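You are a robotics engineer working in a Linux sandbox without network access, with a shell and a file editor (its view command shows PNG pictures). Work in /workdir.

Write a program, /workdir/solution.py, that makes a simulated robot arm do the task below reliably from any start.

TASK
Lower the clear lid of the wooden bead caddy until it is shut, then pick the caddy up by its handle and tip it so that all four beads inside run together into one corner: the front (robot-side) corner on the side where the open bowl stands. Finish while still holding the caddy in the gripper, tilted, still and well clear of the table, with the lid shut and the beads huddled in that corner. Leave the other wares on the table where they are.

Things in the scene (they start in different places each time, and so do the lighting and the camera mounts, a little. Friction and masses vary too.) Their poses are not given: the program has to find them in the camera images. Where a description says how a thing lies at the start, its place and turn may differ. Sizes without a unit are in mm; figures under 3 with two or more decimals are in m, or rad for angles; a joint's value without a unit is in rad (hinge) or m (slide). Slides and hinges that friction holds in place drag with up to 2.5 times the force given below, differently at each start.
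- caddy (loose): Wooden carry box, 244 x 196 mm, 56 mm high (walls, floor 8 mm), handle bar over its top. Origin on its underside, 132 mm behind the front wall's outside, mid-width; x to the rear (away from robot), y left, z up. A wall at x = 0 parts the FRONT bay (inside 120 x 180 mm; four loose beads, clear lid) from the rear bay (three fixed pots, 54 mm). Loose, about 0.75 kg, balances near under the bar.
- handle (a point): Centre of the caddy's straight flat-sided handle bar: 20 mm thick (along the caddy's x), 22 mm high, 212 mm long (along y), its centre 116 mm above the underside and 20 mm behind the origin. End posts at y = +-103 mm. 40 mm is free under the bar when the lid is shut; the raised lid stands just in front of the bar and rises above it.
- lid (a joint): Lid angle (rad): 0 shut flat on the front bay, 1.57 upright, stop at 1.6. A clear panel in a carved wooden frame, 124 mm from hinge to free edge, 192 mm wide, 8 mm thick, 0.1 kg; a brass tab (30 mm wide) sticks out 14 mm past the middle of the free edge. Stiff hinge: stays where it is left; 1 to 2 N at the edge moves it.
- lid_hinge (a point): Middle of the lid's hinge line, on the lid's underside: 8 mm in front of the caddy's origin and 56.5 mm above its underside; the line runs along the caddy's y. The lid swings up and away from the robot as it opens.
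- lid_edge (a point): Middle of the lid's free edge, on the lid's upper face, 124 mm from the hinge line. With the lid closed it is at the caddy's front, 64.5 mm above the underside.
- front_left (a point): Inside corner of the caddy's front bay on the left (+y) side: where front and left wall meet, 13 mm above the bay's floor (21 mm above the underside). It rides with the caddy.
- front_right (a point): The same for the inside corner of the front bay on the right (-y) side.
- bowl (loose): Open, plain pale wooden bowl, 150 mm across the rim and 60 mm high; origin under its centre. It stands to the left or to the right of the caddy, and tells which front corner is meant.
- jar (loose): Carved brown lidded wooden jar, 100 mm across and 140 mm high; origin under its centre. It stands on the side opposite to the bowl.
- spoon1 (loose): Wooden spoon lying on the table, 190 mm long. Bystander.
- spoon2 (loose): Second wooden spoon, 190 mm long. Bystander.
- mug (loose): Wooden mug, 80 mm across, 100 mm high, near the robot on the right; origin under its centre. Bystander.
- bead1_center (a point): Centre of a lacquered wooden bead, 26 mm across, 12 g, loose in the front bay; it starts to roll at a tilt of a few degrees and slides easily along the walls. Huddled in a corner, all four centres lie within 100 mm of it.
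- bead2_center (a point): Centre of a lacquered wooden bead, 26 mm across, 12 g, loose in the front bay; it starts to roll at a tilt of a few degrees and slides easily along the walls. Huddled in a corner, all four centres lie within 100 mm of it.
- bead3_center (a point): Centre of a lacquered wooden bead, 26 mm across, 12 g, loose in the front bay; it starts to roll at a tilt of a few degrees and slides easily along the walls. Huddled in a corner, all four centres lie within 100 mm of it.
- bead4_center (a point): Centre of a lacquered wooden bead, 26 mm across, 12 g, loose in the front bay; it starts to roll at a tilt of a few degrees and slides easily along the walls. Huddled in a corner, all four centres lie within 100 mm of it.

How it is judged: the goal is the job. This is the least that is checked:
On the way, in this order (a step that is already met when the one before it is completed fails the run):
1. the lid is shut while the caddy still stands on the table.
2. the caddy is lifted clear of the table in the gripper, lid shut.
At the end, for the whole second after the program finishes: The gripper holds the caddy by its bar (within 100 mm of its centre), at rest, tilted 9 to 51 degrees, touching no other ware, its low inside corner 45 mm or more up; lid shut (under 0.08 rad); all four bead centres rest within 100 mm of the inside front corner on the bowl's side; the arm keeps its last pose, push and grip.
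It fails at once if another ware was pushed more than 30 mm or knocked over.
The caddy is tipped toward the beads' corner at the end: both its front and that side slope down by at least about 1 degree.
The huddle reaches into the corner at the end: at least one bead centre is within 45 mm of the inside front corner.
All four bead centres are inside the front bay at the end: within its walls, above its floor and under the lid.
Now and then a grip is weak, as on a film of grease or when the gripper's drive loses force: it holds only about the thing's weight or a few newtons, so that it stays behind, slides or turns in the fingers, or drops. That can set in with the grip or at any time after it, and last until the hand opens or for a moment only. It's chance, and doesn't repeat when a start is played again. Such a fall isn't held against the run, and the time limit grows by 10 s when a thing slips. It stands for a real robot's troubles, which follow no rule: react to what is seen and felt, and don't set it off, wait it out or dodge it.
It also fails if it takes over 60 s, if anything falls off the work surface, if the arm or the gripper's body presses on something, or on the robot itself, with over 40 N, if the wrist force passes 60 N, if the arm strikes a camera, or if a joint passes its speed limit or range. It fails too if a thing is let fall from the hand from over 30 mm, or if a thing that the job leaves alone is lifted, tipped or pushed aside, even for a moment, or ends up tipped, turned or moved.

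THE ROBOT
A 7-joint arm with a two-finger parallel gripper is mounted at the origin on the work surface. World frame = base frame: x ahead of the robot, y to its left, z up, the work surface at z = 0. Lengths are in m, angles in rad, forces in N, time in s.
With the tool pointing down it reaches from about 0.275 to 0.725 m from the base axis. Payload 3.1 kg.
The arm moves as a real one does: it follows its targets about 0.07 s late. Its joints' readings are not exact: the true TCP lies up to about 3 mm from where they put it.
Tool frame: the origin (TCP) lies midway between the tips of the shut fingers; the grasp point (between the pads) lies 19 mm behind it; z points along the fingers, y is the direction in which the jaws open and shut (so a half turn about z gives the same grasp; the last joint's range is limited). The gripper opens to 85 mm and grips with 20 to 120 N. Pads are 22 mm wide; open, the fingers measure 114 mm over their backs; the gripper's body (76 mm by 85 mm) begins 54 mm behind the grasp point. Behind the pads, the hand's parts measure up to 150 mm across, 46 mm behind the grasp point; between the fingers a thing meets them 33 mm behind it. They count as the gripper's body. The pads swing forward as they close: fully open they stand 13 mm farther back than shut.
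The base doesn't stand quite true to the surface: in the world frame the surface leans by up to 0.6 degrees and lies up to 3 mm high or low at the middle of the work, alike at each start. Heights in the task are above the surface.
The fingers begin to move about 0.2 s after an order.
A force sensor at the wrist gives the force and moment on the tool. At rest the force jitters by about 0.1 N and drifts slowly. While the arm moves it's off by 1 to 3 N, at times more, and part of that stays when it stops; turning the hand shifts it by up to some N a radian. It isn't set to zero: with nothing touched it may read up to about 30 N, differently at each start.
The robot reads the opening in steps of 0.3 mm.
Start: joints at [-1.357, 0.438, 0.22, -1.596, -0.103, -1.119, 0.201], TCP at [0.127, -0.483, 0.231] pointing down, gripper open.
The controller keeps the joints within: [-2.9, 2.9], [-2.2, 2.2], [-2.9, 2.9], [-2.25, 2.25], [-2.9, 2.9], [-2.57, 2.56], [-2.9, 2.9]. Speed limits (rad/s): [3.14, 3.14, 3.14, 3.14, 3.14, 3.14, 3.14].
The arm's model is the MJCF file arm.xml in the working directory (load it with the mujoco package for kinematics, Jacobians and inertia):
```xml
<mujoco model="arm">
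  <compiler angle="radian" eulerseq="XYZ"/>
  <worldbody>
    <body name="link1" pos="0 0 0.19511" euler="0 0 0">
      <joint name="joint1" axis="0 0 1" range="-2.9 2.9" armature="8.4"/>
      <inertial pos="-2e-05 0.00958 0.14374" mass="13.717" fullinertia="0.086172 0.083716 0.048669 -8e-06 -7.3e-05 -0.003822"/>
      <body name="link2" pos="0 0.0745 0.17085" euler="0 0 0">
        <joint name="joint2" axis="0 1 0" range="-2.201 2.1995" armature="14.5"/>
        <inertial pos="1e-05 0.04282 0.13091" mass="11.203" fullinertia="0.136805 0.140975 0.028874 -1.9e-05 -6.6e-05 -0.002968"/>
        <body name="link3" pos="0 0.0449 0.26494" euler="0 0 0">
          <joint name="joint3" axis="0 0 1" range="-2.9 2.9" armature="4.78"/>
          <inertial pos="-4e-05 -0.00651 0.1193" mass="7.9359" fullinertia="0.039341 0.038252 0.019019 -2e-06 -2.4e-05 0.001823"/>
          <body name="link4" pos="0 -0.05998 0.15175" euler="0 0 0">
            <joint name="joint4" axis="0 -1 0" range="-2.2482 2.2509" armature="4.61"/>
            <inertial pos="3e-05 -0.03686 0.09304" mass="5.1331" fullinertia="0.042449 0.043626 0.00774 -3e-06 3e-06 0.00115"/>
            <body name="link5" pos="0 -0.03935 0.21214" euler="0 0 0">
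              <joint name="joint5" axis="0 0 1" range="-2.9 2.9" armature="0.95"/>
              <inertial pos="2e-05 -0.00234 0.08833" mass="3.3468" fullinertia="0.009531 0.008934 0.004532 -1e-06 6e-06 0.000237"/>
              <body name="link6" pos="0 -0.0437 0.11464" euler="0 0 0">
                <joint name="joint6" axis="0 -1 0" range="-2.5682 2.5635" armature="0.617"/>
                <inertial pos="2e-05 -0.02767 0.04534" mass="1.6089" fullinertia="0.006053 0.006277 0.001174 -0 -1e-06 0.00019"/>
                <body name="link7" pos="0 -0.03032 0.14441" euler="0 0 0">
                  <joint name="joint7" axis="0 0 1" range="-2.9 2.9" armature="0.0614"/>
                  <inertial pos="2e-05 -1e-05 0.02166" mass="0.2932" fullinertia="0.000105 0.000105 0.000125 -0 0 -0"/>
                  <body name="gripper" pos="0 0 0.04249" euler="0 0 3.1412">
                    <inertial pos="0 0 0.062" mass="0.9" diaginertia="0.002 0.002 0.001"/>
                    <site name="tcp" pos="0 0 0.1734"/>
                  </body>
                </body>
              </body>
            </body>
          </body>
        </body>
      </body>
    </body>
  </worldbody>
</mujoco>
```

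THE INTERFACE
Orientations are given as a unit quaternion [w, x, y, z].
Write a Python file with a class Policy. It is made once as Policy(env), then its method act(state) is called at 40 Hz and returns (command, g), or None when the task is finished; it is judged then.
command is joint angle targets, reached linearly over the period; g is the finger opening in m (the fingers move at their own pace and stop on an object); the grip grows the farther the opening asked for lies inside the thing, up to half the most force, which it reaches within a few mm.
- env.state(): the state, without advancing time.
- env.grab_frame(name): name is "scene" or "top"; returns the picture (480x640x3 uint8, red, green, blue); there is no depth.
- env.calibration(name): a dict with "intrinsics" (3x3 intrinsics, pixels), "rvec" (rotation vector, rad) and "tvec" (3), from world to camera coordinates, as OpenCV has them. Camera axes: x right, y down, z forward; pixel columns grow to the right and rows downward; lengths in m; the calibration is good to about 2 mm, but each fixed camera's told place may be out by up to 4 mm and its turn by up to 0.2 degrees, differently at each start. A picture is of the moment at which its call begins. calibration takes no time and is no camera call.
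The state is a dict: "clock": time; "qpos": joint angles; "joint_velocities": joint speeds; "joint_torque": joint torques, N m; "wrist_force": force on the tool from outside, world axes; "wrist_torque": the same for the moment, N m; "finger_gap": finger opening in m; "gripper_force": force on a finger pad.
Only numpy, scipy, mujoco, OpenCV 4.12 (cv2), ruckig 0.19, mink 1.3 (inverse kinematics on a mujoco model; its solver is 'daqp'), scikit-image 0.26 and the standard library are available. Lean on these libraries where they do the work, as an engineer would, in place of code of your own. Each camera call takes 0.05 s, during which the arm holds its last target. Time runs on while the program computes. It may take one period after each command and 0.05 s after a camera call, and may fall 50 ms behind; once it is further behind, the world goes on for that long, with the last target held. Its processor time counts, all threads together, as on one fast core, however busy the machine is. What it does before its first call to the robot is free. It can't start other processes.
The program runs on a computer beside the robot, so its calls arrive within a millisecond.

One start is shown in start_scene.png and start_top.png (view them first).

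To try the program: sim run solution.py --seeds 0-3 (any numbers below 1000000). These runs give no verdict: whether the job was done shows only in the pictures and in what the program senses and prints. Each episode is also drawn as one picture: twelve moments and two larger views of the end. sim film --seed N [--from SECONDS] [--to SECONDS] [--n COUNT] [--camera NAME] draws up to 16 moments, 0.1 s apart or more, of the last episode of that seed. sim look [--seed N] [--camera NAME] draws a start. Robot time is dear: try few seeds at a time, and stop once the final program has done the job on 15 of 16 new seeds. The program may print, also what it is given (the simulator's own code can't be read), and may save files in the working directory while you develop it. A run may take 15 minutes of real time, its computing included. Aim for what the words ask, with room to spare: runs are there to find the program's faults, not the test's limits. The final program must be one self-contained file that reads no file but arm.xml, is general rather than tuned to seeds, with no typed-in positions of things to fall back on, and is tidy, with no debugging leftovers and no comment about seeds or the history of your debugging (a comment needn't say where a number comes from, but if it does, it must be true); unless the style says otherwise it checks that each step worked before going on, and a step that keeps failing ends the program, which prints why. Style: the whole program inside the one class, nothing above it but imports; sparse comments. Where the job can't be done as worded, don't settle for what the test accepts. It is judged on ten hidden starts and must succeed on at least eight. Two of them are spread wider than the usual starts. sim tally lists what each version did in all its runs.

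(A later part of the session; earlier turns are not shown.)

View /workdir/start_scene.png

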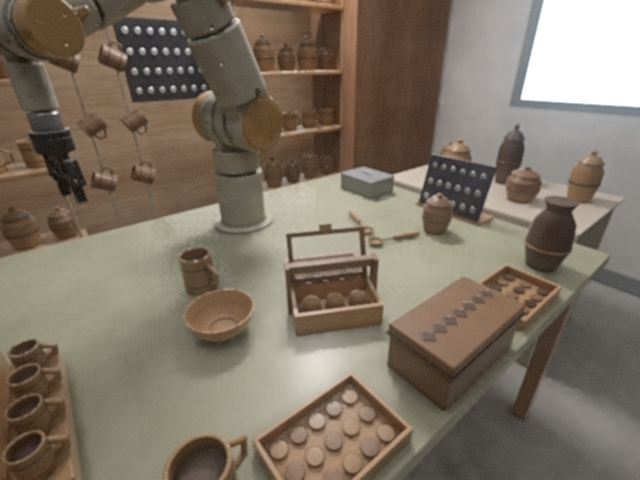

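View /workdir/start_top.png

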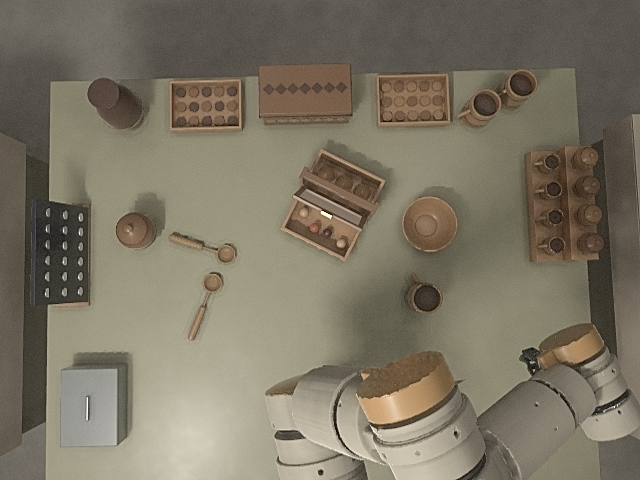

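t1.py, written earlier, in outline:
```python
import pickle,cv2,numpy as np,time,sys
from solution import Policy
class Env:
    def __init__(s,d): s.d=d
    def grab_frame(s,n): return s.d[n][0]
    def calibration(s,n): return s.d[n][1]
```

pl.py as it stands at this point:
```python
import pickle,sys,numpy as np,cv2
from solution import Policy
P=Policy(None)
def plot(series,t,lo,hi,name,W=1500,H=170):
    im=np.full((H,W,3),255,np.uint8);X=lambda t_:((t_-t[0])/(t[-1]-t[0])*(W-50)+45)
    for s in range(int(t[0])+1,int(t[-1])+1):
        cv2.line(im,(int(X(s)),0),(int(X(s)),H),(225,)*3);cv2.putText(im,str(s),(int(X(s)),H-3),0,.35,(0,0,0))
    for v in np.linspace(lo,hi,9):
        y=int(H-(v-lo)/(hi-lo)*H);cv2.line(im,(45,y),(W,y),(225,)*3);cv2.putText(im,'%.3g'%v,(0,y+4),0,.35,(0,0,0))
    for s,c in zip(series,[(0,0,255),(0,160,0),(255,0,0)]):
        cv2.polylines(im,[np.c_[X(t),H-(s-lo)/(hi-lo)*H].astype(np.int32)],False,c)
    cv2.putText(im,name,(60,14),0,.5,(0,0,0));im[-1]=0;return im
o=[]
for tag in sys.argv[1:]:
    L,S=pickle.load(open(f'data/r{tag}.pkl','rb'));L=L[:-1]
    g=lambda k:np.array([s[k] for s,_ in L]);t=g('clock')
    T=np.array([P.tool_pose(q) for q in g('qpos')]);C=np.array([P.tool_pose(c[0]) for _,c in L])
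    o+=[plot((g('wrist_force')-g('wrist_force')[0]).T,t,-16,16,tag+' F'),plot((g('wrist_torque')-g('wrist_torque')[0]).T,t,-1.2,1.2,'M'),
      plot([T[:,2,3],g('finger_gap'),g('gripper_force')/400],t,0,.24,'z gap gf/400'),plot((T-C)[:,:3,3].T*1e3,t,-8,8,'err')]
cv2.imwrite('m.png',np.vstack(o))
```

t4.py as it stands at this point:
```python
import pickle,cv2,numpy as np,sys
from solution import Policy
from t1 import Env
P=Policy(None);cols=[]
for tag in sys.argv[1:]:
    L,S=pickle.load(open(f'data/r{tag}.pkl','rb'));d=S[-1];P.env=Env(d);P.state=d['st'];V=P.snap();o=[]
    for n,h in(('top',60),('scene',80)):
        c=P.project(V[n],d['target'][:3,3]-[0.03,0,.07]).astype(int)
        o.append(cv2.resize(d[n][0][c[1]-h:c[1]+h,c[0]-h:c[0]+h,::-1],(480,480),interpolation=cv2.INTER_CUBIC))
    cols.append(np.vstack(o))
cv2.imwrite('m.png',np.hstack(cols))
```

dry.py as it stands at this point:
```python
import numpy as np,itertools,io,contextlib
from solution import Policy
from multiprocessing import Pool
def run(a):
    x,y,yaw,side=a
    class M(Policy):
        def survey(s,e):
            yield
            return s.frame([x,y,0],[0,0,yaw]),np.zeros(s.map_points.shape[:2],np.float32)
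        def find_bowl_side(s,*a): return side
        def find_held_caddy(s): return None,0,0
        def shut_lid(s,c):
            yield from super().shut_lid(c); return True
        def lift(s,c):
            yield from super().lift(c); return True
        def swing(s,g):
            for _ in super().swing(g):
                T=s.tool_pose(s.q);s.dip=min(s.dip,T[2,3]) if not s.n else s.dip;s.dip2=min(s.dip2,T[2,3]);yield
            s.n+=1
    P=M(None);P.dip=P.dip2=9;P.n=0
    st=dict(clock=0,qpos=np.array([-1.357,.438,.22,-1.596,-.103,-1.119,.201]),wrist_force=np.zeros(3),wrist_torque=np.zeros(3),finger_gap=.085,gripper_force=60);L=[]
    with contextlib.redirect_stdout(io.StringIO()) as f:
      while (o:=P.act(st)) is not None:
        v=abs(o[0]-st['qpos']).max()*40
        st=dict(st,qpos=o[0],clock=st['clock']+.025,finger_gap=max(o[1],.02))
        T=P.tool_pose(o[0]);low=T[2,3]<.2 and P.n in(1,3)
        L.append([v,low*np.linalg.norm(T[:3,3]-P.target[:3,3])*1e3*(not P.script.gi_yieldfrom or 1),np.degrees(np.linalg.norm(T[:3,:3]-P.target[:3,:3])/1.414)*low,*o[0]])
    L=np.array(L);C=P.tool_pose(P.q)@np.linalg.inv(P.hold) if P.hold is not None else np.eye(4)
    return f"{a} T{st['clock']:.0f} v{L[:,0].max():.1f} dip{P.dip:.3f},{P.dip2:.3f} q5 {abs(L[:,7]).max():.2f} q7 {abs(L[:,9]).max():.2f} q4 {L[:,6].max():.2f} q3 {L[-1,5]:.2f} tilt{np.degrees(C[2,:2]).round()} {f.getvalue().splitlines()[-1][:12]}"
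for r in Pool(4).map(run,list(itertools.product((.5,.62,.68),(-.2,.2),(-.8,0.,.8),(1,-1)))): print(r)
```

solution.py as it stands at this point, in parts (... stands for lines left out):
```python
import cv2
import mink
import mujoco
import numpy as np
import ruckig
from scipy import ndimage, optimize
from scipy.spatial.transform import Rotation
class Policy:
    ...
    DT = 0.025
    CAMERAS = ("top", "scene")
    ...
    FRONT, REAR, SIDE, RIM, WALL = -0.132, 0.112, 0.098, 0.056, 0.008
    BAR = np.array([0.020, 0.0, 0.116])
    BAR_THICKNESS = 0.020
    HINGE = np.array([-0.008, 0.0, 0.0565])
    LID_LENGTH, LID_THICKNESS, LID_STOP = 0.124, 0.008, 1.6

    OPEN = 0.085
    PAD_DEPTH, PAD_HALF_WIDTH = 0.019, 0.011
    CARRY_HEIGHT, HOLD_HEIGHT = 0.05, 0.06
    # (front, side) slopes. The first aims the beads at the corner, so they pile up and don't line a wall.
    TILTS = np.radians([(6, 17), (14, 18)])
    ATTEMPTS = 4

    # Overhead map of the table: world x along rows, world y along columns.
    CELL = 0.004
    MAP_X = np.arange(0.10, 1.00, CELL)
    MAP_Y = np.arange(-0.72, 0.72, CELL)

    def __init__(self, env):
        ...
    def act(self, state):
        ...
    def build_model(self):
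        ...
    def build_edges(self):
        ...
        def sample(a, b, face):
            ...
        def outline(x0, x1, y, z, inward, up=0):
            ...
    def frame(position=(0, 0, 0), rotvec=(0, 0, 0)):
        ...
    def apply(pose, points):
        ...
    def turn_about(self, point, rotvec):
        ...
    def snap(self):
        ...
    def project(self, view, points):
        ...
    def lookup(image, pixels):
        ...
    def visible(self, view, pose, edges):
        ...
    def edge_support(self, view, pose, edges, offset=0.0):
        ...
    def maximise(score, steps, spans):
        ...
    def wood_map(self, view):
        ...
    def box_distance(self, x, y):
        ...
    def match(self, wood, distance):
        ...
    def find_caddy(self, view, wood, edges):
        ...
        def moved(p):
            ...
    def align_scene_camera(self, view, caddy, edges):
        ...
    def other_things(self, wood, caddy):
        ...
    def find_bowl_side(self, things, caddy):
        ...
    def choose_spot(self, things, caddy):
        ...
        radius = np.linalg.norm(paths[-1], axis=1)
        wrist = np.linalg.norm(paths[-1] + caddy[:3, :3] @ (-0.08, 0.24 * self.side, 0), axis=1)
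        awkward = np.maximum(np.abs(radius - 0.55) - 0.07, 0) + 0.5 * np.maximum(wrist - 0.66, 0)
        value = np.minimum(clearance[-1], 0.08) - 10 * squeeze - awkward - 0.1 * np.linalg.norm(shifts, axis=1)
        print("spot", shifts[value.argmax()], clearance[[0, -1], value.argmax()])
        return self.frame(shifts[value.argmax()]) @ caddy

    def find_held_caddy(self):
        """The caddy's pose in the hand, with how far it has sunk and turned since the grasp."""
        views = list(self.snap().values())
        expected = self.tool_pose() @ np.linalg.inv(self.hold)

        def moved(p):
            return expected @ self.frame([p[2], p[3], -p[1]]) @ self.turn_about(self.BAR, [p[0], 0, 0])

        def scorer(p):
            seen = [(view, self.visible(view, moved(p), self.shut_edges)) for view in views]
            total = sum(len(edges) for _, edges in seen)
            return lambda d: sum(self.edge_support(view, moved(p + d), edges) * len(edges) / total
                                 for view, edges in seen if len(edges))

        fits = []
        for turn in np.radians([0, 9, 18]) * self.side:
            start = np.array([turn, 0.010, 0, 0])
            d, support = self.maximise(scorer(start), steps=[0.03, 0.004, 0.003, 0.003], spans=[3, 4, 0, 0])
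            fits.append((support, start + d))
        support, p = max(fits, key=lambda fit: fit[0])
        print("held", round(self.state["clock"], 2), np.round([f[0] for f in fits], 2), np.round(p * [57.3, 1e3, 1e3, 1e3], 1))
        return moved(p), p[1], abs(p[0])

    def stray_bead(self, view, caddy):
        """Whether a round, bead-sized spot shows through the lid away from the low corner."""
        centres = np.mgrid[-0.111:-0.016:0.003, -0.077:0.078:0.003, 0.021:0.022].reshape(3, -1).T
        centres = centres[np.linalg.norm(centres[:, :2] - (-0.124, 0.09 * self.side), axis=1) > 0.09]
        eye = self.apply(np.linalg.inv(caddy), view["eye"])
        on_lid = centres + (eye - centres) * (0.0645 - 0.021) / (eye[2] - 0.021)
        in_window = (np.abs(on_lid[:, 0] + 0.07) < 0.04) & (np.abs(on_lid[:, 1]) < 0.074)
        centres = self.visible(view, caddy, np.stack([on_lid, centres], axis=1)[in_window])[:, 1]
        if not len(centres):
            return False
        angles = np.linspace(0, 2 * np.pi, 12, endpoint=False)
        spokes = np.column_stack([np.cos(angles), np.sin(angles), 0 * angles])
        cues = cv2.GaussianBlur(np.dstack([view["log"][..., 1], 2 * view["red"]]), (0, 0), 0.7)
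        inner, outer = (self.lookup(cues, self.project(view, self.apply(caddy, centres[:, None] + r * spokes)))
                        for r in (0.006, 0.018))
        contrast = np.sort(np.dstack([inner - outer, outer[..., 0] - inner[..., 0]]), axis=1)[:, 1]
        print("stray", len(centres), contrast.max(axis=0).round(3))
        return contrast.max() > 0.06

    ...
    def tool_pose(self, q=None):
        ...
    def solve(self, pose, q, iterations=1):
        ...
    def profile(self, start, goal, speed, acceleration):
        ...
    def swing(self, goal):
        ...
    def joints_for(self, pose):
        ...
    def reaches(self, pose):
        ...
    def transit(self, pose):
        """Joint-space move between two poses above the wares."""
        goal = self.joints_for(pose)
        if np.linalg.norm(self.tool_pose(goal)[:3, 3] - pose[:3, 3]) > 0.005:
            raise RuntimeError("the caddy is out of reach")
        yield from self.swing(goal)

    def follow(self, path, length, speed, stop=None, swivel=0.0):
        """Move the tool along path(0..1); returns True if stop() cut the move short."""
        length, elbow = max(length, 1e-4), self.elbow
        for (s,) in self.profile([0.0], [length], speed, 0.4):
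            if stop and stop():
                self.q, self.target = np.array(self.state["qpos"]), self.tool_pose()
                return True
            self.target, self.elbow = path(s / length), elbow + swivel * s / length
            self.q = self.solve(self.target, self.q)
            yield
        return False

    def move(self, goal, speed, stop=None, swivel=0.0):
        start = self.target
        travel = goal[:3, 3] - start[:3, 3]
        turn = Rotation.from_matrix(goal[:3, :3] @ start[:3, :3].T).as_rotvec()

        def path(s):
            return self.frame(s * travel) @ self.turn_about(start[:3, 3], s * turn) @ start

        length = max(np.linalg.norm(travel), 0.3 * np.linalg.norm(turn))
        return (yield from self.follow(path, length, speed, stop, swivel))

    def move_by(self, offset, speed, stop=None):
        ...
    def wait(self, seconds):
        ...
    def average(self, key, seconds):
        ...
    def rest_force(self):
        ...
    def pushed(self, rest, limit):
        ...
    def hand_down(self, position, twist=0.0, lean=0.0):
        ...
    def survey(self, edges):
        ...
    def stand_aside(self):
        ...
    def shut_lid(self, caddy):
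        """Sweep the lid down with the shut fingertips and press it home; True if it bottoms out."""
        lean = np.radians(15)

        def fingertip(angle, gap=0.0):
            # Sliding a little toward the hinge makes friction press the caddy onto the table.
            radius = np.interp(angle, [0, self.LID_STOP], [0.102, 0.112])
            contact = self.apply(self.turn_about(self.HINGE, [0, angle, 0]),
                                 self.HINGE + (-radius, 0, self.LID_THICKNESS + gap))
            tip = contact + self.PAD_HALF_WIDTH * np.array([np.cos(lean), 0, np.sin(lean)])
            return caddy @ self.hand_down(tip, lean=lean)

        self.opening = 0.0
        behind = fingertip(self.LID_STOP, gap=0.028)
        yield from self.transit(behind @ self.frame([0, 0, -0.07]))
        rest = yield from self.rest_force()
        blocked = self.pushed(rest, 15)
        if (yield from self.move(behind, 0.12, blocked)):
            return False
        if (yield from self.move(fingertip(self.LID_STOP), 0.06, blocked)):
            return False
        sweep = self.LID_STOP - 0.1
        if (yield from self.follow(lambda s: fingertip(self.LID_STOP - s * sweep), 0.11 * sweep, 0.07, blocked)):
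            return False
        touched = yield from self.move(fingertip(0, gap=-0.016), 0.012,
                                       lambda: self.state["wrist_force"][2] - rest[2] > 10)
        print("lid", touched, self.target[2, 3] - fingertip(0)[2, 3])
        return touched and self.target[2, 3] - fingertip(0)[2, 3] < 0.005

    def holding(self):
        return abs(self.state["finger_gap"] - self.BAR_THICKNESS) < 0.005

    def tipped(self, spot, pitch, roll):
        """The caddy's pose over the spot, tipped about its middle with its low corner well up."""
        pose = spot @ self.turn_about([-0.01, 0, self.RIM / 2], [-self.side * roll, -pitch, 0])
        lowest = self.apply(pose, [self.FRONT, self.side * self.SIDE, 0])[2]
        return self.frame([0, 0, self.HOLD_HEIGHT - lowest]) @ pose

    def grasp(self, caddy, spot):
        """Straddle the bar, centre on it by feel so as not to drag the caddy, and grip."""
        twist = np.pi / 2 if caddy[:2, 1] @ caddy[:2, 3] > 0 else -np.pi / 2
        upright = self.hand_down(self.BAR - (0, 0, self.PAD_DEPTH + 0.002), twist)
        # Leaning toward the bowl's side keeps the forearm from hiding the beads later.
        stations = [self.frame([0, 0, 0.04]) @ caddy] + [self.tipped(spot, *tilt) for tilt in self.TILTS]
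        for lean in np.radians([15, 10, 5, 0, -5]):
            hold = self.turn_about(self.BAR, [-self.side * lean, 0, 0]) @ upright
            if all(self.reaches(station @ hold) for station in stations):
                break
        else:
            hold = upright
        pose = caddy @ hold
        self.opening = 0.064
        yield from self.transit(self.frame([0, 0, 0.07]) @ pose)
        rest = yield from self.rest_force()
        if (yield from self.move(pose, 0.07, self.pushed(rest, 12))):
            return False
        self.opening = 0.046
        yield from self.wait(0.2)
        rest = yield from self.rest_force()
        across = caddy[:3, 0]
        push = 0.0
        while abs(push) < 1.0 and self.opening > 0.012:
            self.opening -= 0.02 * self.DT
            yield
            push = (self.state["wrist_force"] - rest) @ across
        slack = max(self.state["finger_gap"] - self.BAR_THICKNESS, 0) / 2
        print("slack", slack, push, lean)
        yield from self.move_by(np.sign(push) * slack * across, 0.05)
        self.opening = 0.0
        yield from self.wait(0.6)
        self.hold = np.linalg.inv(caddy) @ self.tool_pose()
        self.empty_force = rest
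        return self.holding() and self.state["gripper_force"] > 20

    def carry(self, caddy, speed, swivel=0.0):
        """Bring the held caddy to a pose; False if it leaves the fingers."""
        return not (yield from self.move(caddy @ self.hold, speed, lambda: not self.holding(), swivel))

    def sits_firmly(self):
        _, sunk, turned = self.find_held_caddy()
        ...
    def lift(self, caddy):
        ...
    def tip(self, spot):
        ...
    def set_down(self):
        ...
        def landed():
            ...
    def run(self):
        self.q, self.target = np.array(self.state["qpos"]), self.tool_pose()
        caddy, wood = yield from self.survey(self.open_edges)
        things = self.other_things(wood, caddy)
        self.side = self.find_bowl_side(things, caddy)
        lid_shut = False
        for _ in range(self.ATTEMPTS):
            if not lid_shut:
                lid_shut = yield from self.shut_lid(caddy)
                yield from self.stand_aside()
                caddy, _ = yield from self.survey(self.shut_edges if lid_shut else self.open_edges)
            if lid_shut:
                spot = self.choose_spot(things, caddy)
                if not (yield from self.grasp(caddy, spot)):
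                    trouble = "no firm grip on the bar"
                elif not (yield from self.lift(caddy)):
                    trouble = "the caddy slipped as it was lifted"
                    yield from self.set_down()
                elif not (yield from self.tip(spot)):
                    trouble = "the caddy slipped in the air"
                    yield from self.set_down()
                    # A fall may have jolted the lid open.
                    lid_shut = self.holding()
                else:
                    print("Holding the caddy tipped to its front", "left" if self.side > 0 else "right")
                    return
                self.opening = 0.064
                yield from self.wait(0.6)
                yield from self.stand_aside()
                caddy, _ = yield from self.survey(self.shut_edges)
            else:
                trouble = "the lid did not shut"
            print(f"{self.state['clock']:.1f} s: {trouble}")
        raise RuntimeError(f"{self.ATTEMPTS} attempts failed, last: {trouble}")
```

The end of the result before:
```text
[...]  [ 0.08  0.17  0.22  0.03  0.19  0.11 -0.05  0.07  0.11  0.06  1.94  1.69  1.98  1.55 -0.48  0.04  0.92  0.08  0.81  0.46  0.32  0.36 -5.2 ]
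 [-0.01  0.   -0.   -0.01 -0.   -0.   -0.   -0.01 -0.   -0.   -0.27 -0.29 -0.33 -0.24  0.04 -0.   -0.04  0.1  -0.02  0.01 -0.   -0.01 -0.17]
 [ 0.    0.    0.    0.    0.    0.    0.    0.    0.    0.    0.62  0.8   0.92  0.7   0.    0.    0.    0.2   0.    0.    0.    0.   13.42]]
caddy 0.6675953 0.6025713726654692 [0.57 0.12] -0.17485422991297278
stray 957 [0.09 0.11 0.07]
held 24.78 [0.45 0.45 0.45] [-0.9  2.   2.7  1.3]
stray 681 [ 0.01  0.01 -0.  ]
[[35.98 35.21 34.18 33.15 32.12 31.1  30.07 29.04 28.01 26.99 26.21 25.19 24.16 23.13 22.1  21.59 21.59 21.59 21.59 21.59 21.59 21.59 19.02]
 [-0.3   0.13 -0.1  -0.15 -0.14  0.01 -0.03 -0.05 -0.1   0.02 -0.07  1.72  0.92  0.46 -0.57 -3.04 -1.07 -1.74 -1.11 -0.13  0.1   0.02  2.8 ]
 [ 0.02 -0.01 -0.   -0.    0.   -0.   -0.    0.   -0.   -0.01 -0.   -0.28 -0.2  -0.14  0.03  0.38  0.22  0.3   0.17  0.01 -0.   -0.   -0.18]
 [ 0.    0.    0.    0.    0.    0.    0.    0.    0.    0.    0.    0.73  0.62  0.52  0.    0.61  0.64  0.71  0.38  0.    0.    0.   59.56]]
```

```bash
cd /workdir; cat > t6.py <<'E'
import pickle,numpy as np,sys,glob,io,contextlib
from solution import Policy
from t1 import Env
np.set_printoptions(precision=1,suppress=True,linewidth=220)
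for tag in sys.argv[1:]:
    L,S=pickle.load(open(f'data/r{tag}.pkl','rb'));P=Policy(None)
    d=S[0];P.env=Env(d);P.state=d['st'];g=P.survey(P.open_edges)
    with contextlib.redirect_stdout(io.StringIO()):
      try:
        while 1: next(g)
      except StopIteration as e: c,th=e.value
    L=[s for s,_ in L if 3<s['clock']<8];i=next(k for k,s in enumerate(L) if s['gripper_force']>.1);f0=np.mean([s['wrist_force'] for s in L[i-8:i-1]],0)
    print(tag);print(np.array([[(np.linalg.inv(c)@P.tool_pose(s['qpos']))[0,3]*1e3,*((s['wrist_force']-f0)@c[:3,:3])[[0,2]],2*s['gripper_force']] for s in L[i:i+60:3]]).T)
E
python t6.py 25820 10209 34682 10819 75631 27134
```

```text
25820
[[  4.7  -1.3  -6.6 -11.6 -16.5 -21.8 -26.8 -31.7 -36.5 -41.3 -45.9 -50.3 -54.6 -58.7 -62.7 -66.3 -69.6 -72.6 -75.8 -79.3]
 [  1.3   0.8   1.    0.8   0.8   0.2   0.9   1.    0.4   0.    0.2   0.1  -0.3  -0.   -0.1  -0.1   0.1   0.1  -0.8  -0.9]
 [  0.5  -1.   -0.5   1.3   2.1   1.6   2.3   2.6   2.    2.    2.7   3.1   2.6   2.7   2.6   2.3   2.5   2.7   2.7   2.8]
 [  1.6   1.2   1.3   1.6   1.7   1.5   1.9   1.8   1.8   1.8   1.8   1.8   1.8   1.8   1.7   1.7   1.7   1.7   1.7   1.7]]
10209
[[-28.2 -32.8 -37.8 -42.7 -47.5 -52.1 -56.2 -60.1 -64.  -67.7 -71.3 -74.4 -77.2 -79.6 -82.1 -85.2 -88.  -90.3 -92.3 -94. ]
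 [  1.3   0.8   0.7   0.5   0.4   0.2  -0.2   0.5   0.3   0.2  -0.1  -0.4  -0.1   0.2  -0.1  -0.3  -0.8  -0.5  -0.1  -0.5]
 [  1.3   1.7   1.6   1.6   1.2   1.2   1.5   1.9   1.5   1.6   1.6   1.3   1.6   1.4   1.8   1.6   1.7   1.1   1.3   1.6]
 [  1.3   1.3   1.3   1.3   1.2   1.2   1.2   1.2   1.2   1.1   1.1   1.1   1.1   1.1   1.1   1.1   1.1   1.1   1.1   1.1]]
34682
[[  6.3   0.9  -4.5  -9.6 -14.6 -20.  -25.3 -30.  -34.8 -39.6 -44.3 -48.8 -53.2 -57.4 -61.4 -65.3 -68.9 -72.1 -75.  -77.5]
 [  1.1   1.4   1.2   1.    0.9   0.4   0.8   0.8   0.6   0.6  -0.    0.2  -0.4  -0.    0.1  -0.   -0.5  -0.6  -0.5  -0.8]
 [  0.1   0.2  -0.4   1.3   2.1   1.5   1.2   2.1   2.2   1.9   2.2   2.4   2.7   2.6   2.4   2.9   2.6   2.4   2.1   3.2]
 [  1.4   1.4   1.4   1.7   1.8   1.7   1.5   1.9   1.9   1.9   1.8   1.8   1.8   1.8   1.8   1.8   1.8   1.7   1.7   1.7]]
10819
[[-26.6 -30.6 -35.7 -40.8 -45.7 -50.4 -54.9 -59.4 -63.7 -67.3 -70.5 -73.6 -76.4 -78.9 -81.4 -84.4 -87.3 -89.7 -91.8 -93.7]
 [  1.6   1.8   1.3   1.    1.4   0.9   0.8   0.9   0.3   0.3  -0.2   0.1  -0.1  -0.8  -0.4  -0.4  -0.6  -1.4  -0.8  -1.5]
 [  2.    3.1   3.    3.1   2.7   3.    3.4   2.4   2.6   3.2   2.5   2.5   2.9   3.2   3.3   2.9   3.    3.2   3.3   2.9]
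 [  2.3   2.3   2.3   2.3   2.3   2.3   2.2   2.2   2.2   2.2   2.2   2.2   2.2   2.2   2.2   2.2   2.2   2.3   2.3   2.3]]
75631
[[ 15.7  13.8  13.7  13.7  13.    9.9   4.4  -1.5  -6.5 -11.4 -16.4 -21.4 -26.5 -31.5 -36.5 -41.3 -46.  -50.6 -55.  -59. ]
 [  0.5   0.2   0.3   0.4   1.5   1.6   1.    0.8   0.9   0.6   0.7   1.1   0.6  -0.1  -0.    0.4   0.5   0.4   0.6  -0.1]
 [ -0.4  -0.   -0.1   0.5   1.6   1.9   1.3  -0.2  -0.3  -0.2   1.    1.3   1.9   1.6   1.7   1.4   1.6   1.7   1.8   2. ]
 [  0.8   0.8   0.4   0.4   1.3   1.2   1.    0.8   0.8   0.9   1.1   1.1   1.1   1.1   1.    1.    1.    1.    0.9   0.9]]
27134
[[-18.3 -23.  -28.1 -33.1 -38.  -42.7 -47.3 -51.7 -55.9 -60.  -63.9 -67.3 -70.4 -73.4 -77.  -80.3 -83.3 -85.9 -88.3 -90.5]
 [  1.2   1.    0.8   1.2   0.6   0.6   0.4   0.3   0.    0.8   0.1   0.1   0.5   0.1  -0.2  -0.   -0.2  -0.2  -0.8  -0.8]
 [  0.9   1.3   1.7   1.5   1.6   1.9   2.5   2.    2.    1.6   1.4   1.4   0.6   2.    1.7   1.5   1.5   1.8   2.2   1.4]
 [  1.6   1.6   1.6   1.6   1.6   1.5   1.5   1.5   1.5   1.5   1.4   1.4   1.3   1.4   1.4   1.4   1.4   1.4   1.4   1.4]]
```

```bash
cd /workdir; python - <<'E'
s=open('solution.py').read()
def rep(a,b):
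    global s
    assert a in s,a; s=s.replace(a,b)
def cut(a,b,new):
    global s
    i=s.index(a); j=s.index(b,i) if b else len(s); s=s[:i]+new+s[j:]
rep("np.interp(angle, [0, self.LID_STOP], [0.102, 0.112])","np.interp(angle, [0, 1.1, self.LID_STOP], [0.100, 0.104, 0.117])")
rep("fingertip(0)[2, 3] < 0.005","fingertip(0)[2, 3] < 0.004")
rep("axis=1) > 0.09]","axis=1) > 0.1]")
rep("swivel=0.0","elbow=None")
rep("        length, elbow = max(length, 1e-4), self.elbow\n","        length = max(length, 1e-4)\n        swivel = (self.elbow, self.elbow if elbow is None else elbow)\n")
rep("elbow + swivel * s / length","np.interp(s, (0, length), swivel)")
rep("speed, stop, swivel))","speed, stop, elbow))")
rep('''    def holding(self):
        return abs(self.state["finger_gap"] - self.BAR_THICKNESS) < 0.005
''','''    def hand_empty(self):
        return self.state["finger_gap"] < 0.008

    def gripping(self):
        return abs(self.state["finger_gap"] - self.BAR_THICKNESS) < 0.005 and self.state["gripper_force"] > 20
''')
rep("        lowest = self.apply(pose, [self.FRONT, self.side * self.SIDE, 0])[2]\n","        lowest = self.apply(pose, [(x, self.side * self.SIDE, 0) for x in (self.FRONT, self.REAR)])[:, 2].min()\n")
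rep('''return self.holding() and self.state["gripper_force"] > 20

''','''return self.gripping()

''')
rep('''    def find_held_caddy(self):''','''    def find_held_caddy(self, views):''')
rep("        views = list(self.snap().values())\n","")
rep("self.shut_edges)) for view in views]","self.shut_edges)) for view in views.values()]")
cut("    def carry(","    def run(",'''    def carry(self, caddy, speed, elbow=None):
        """Bring the held caddy to a pose; False if the grip fails on the way."""
        return not (yield from self.move(caddy @ self.hold, speed, lambda: not self.gripping(), elbow))

    def inspect(self):
        """Whether the caddy still sits in the fingers as grasped, and whether a bead strays."""
        views = self.snap()
        caddy, sunk, turned = self.find_held_caddy(views)
        stray = self.stray_bead(views["top"], caddy)
        yield
        return self.gripping() and sunk < 0.010 and turned < np.radians(5), stray

    def lift(self, caddy):
        if not (yield from self.carry(self.frame([0, 0, 0.025]) @ caddy, 0.05)):
            return False
        weight = (self.empty_force - (yield from self.rest_force()))[2]
        print("weight", weight)
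        seated, _ = yield from self.inspect()
        return seated and weight > 3.5

    def watch(self):
        """Inspect until the load on the wrist is steady from before the look to after it."""
        for _ in range(4):
            before = yield from self.average("wrist_torque", 0.3)
            seated, stray = yield from self.inspect()
            if not seated:
                break
            after = yield from self.average("wrist_torque", 0.3)
            print("change", np.linalg.norm(after - before), np.linalg.norm(self.state["wrist_torque"] - before))
            steady = np.linalg.norm([after - before, self.state["wrist_torque"] - before], axis=1) < (0.04, 0.1)
            if steady.all() and self.gripping():
                return True, stray
        return False, None

    def tip(self, spot):
        """Carry the caddy over the free spot and tip the beads home; False if it slips."""
        if not (yield from self.carry(self.frame([0, 0, self.CARRY_HEIGHT]) @ spot, 0.12)):
            return False
        for tilts in (self.TILTS, [self.ROCK_BACK, *self.TILTS]):
            for pitch, roll in tilts:
                if not (yield from self.carry(self.tipped(spot, pitch, roll), 0.07, -1.9 * self.side * roll)):
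                    return False
            yield from self.wait(1.1)
            seated, stray = yield from self.watch()
            if not seated or not stray:
                return seated
            print("A bead seems to be out of the corner")
        raise RuntimeError("the beads are not seen to gather in the corner")

    def set_down(self):
        """Level a caddy that has slipped and lower it until the table bears it."""
        for _ in range(3):
            rest = yield from self.rest_force()
            if self.hand_empty():
                return
            caddy, _, _ = self.find_held_caddy(self.snap())
            yield
            if caddy[2, 2] > np.cos(np.radians(3)):
                break
            level = self.frame([*caddy[:2, 3], min(caddy[2, 3], self.CARRY_HEIGHT)],
                               [0, 0, np.arctan2(caddy[1, 0], caddy[0, 0])])
            yield from self.move(level @ np.linalg.inv(caddy) @ self.target, 0.1, self.pushed(rest, 18))
            caddy = level

        def landed():
            return self.hand_empty() or self.state["wrist_force"][2] - rest[2] > 10

        if not (yield from self.move_by([0, 0, min(0.006 - caddy[2, 3], 0)], 0.03, landed)):
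            yield from self.move_by([0, 0, self.hold[2, 3] - 0.006 - self.target[2, 3]], 0.012, landed)

''')
rep("lid_shut = self.holding()","lid_shut = not self.hand_empty()")
rep("    ATTEMPTS = 4\n","    ROCK_BACK = np.radians((-7, 8))\n    ATTEMPTS = 4\n")
open('solution.py','w').write(s)
E
sed -i 's/def find_held_caddy(s): return None,0,0/def find_held_caddy(s,v): return None,0,0\n        def snap(s): return {"top":0}\n        def stray_bead(s,*a): return False/' dry.py; python dry.py | grep -cE "Holding"; python dry.py | grep -E "v1.[4-9]"
cat > force.txt <<'E'

_B2 = Policy
class Policy(_B2):
    n = 0
    def watch(s):
        r = yield from super().watch(); s.n += 1
        if s.n == 1: return False, None
        if s.n == 2 and r[0]: return True, True
        return r
E
cat solution.py wrap.txt force.txt > dev2.py; sim run dev2.py --seeds 7-8
```

```text
36
seed 7: ran (57.33 s, 2.28 s of it while the program computed)
  peaks (forces smoothed over 0.04 s; joint_speed as a share of its limit): {'wrist_N': 16.17, 'joint_speed': 0.42}
  printed:
    caddy 0.7869833 0.6521992546649609 [0.63242739 0.11801228] -0.4281926992326916
    bowl 0.9490902 [0.568 0.424 0.056]
    lid True -0.004744719815770543
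    caddy 0.6812046 0.5382687503853649 [0.63335836 0.11738239] -0.431574384784462
    spot [-0.05 -0.18  0.  ] [0.02334985 0.03464758]
    slack 0.000537000000000001 1.1983071224838093 0.2617993877991494
    weight 7.674573934061392
    held 20.03 [0.41 0.41 0.41] [-0.7  0.2 -0.2  2.1]
    stray 758 [0.033 0.013 0.024]
    held 26.32 [0.45 0.45 0.47] [-0.6  2.4  1.5  1.7]
    stray 569 [0.026 0.012 0.006]
    change 0.006880142817761583 0.007773910866836196
    held 27.19 [0.45 0.45 0.46] [-0.7  2.8  1.2  2.1]
    held 29.42 [0.43 0.42 0.31] [-0.3 -0.   1.1  1.6]
    caddy 0.6971159 0.532779712947376 [ 0.58764813 -0.07394571] -0.38800494121447326
    36.9 s: the caddy slipped in the air
    spot [ 0.   -0.03  0.  ] [0.04207334 0.05300624]
    slack 2.300000000000045e-05 1.0713356891370762 0.2617993877991494
    weight 7.9667573707212345
    held 43.78 [0.42 0.44 0.44] [-0.7 -1.  -0.3  0.4]
    stray 862 [ 0.007  0.005 -0.001]
    held 48.91 [0.46 0.46 0.36] [2.4 0.7 0.4 0.9]
    stray 594 [0.021 0.012 0.   ]
    change 0.004862590693112865 0.0023875235510975885
    A bead seems to be out of the corner
    held 55.48 [0.46 0.46 0.28] [ 3.2  0.2 -0.   0.7]
    stray 619 [0.013 0.01  0.003]
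    change 0.005243351774781353 0.014017733144617186
    Holding the caddy tipped to its front left
    log 46724
seed 8: ran (55.92 s, 2.14 s of it while the program computed)
  peaks (forces smoothed over 0.04 s; joint_speed as a share of its limit): {'wrist_N': 16.08, 'joint_speed': 0.42}
  printed:
    caddy 0.783402 0.5315775096238188 [0.56604565 0.1324255 ] 0.5822334062709431
    bowl 0.9606979 [ 0.54  -0.296  0.056]
    lid True -0.004155647480431568
    caddy 0.6883348 0.4847341355937565 [0.56625542 0.13127194] 0.5972969197282476
    spot [ 0.01 -0.01  0.  ] [0.05318056 0.06670213]
    slack 0.0013080000000000001 1.062916445771322 0.2617993877991494
    weight 7.759487576833895
    held 19.7 [0.39 0.39 0.32] [-2.3  4.   0.7  3.7]
    stray 294 [0.002 0.002 0.007]
    held 24.64 [0.47 0.47 0.46] [-0.8  0.4  2.3  1.1]
    stray 577 [0.013 0.004 0.004]
    change 0.00605367145621958 0.010154911309671687
    held 25.66 [0.48 0.48 0.47] [-0.7  0.3  2.4  1. ]
    held 27.93 [0.4  0.36 0.33] [-1.9  2.6  0.6  1.6]
    caddy 0.69364977 0.49396974741949295 [0.5788305  0.13101123] 0.5505325152959624
    35.5 s: the caddy slipped in the air
    spot [ 0.   -0.01  0.  ] [0.06261893 0.06485782]
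    slack 0.0007939999999999996 1.3663958402975653 0.2617993877991494
    weight 8.005798154335409
    held 42.52 [0.4  0.4  0.33] [-1.3  2.5  0.2  2.2]
    stray 212 [0.002 0.002 0.006]
    held 47.47 [0.48 0.48 0.42] [0.1 5.1 1.9 0.1]
    stray 551 [0.02  0.002 0.006]
    change 0.006669929913742456 0.006169023499231579
    A bead seems to be out of the corner
    held 54.02 [0.48 0.48 0.47] [0.2 5.1 1.9 0.4]
    stray 552 [0.023 0.003 0.004]
    change 0.003063678685335558 0.009803491540355319
    Holding the caddy tipped to its front right
    log 08522
seed 7 drawn, picture: /workdir/pics/film_11_7.png
seed 8 drawn, picture: /workdir/pics/film_11_8.png
2 run
```

View /workdir/pics/film_11_7.png

```bash
cd /workdir; python pl.py 46724 08522; cp m.png m2.png; python t4.py 46724 08522
```

View /workdir/m2.png

View /workdir/m.png

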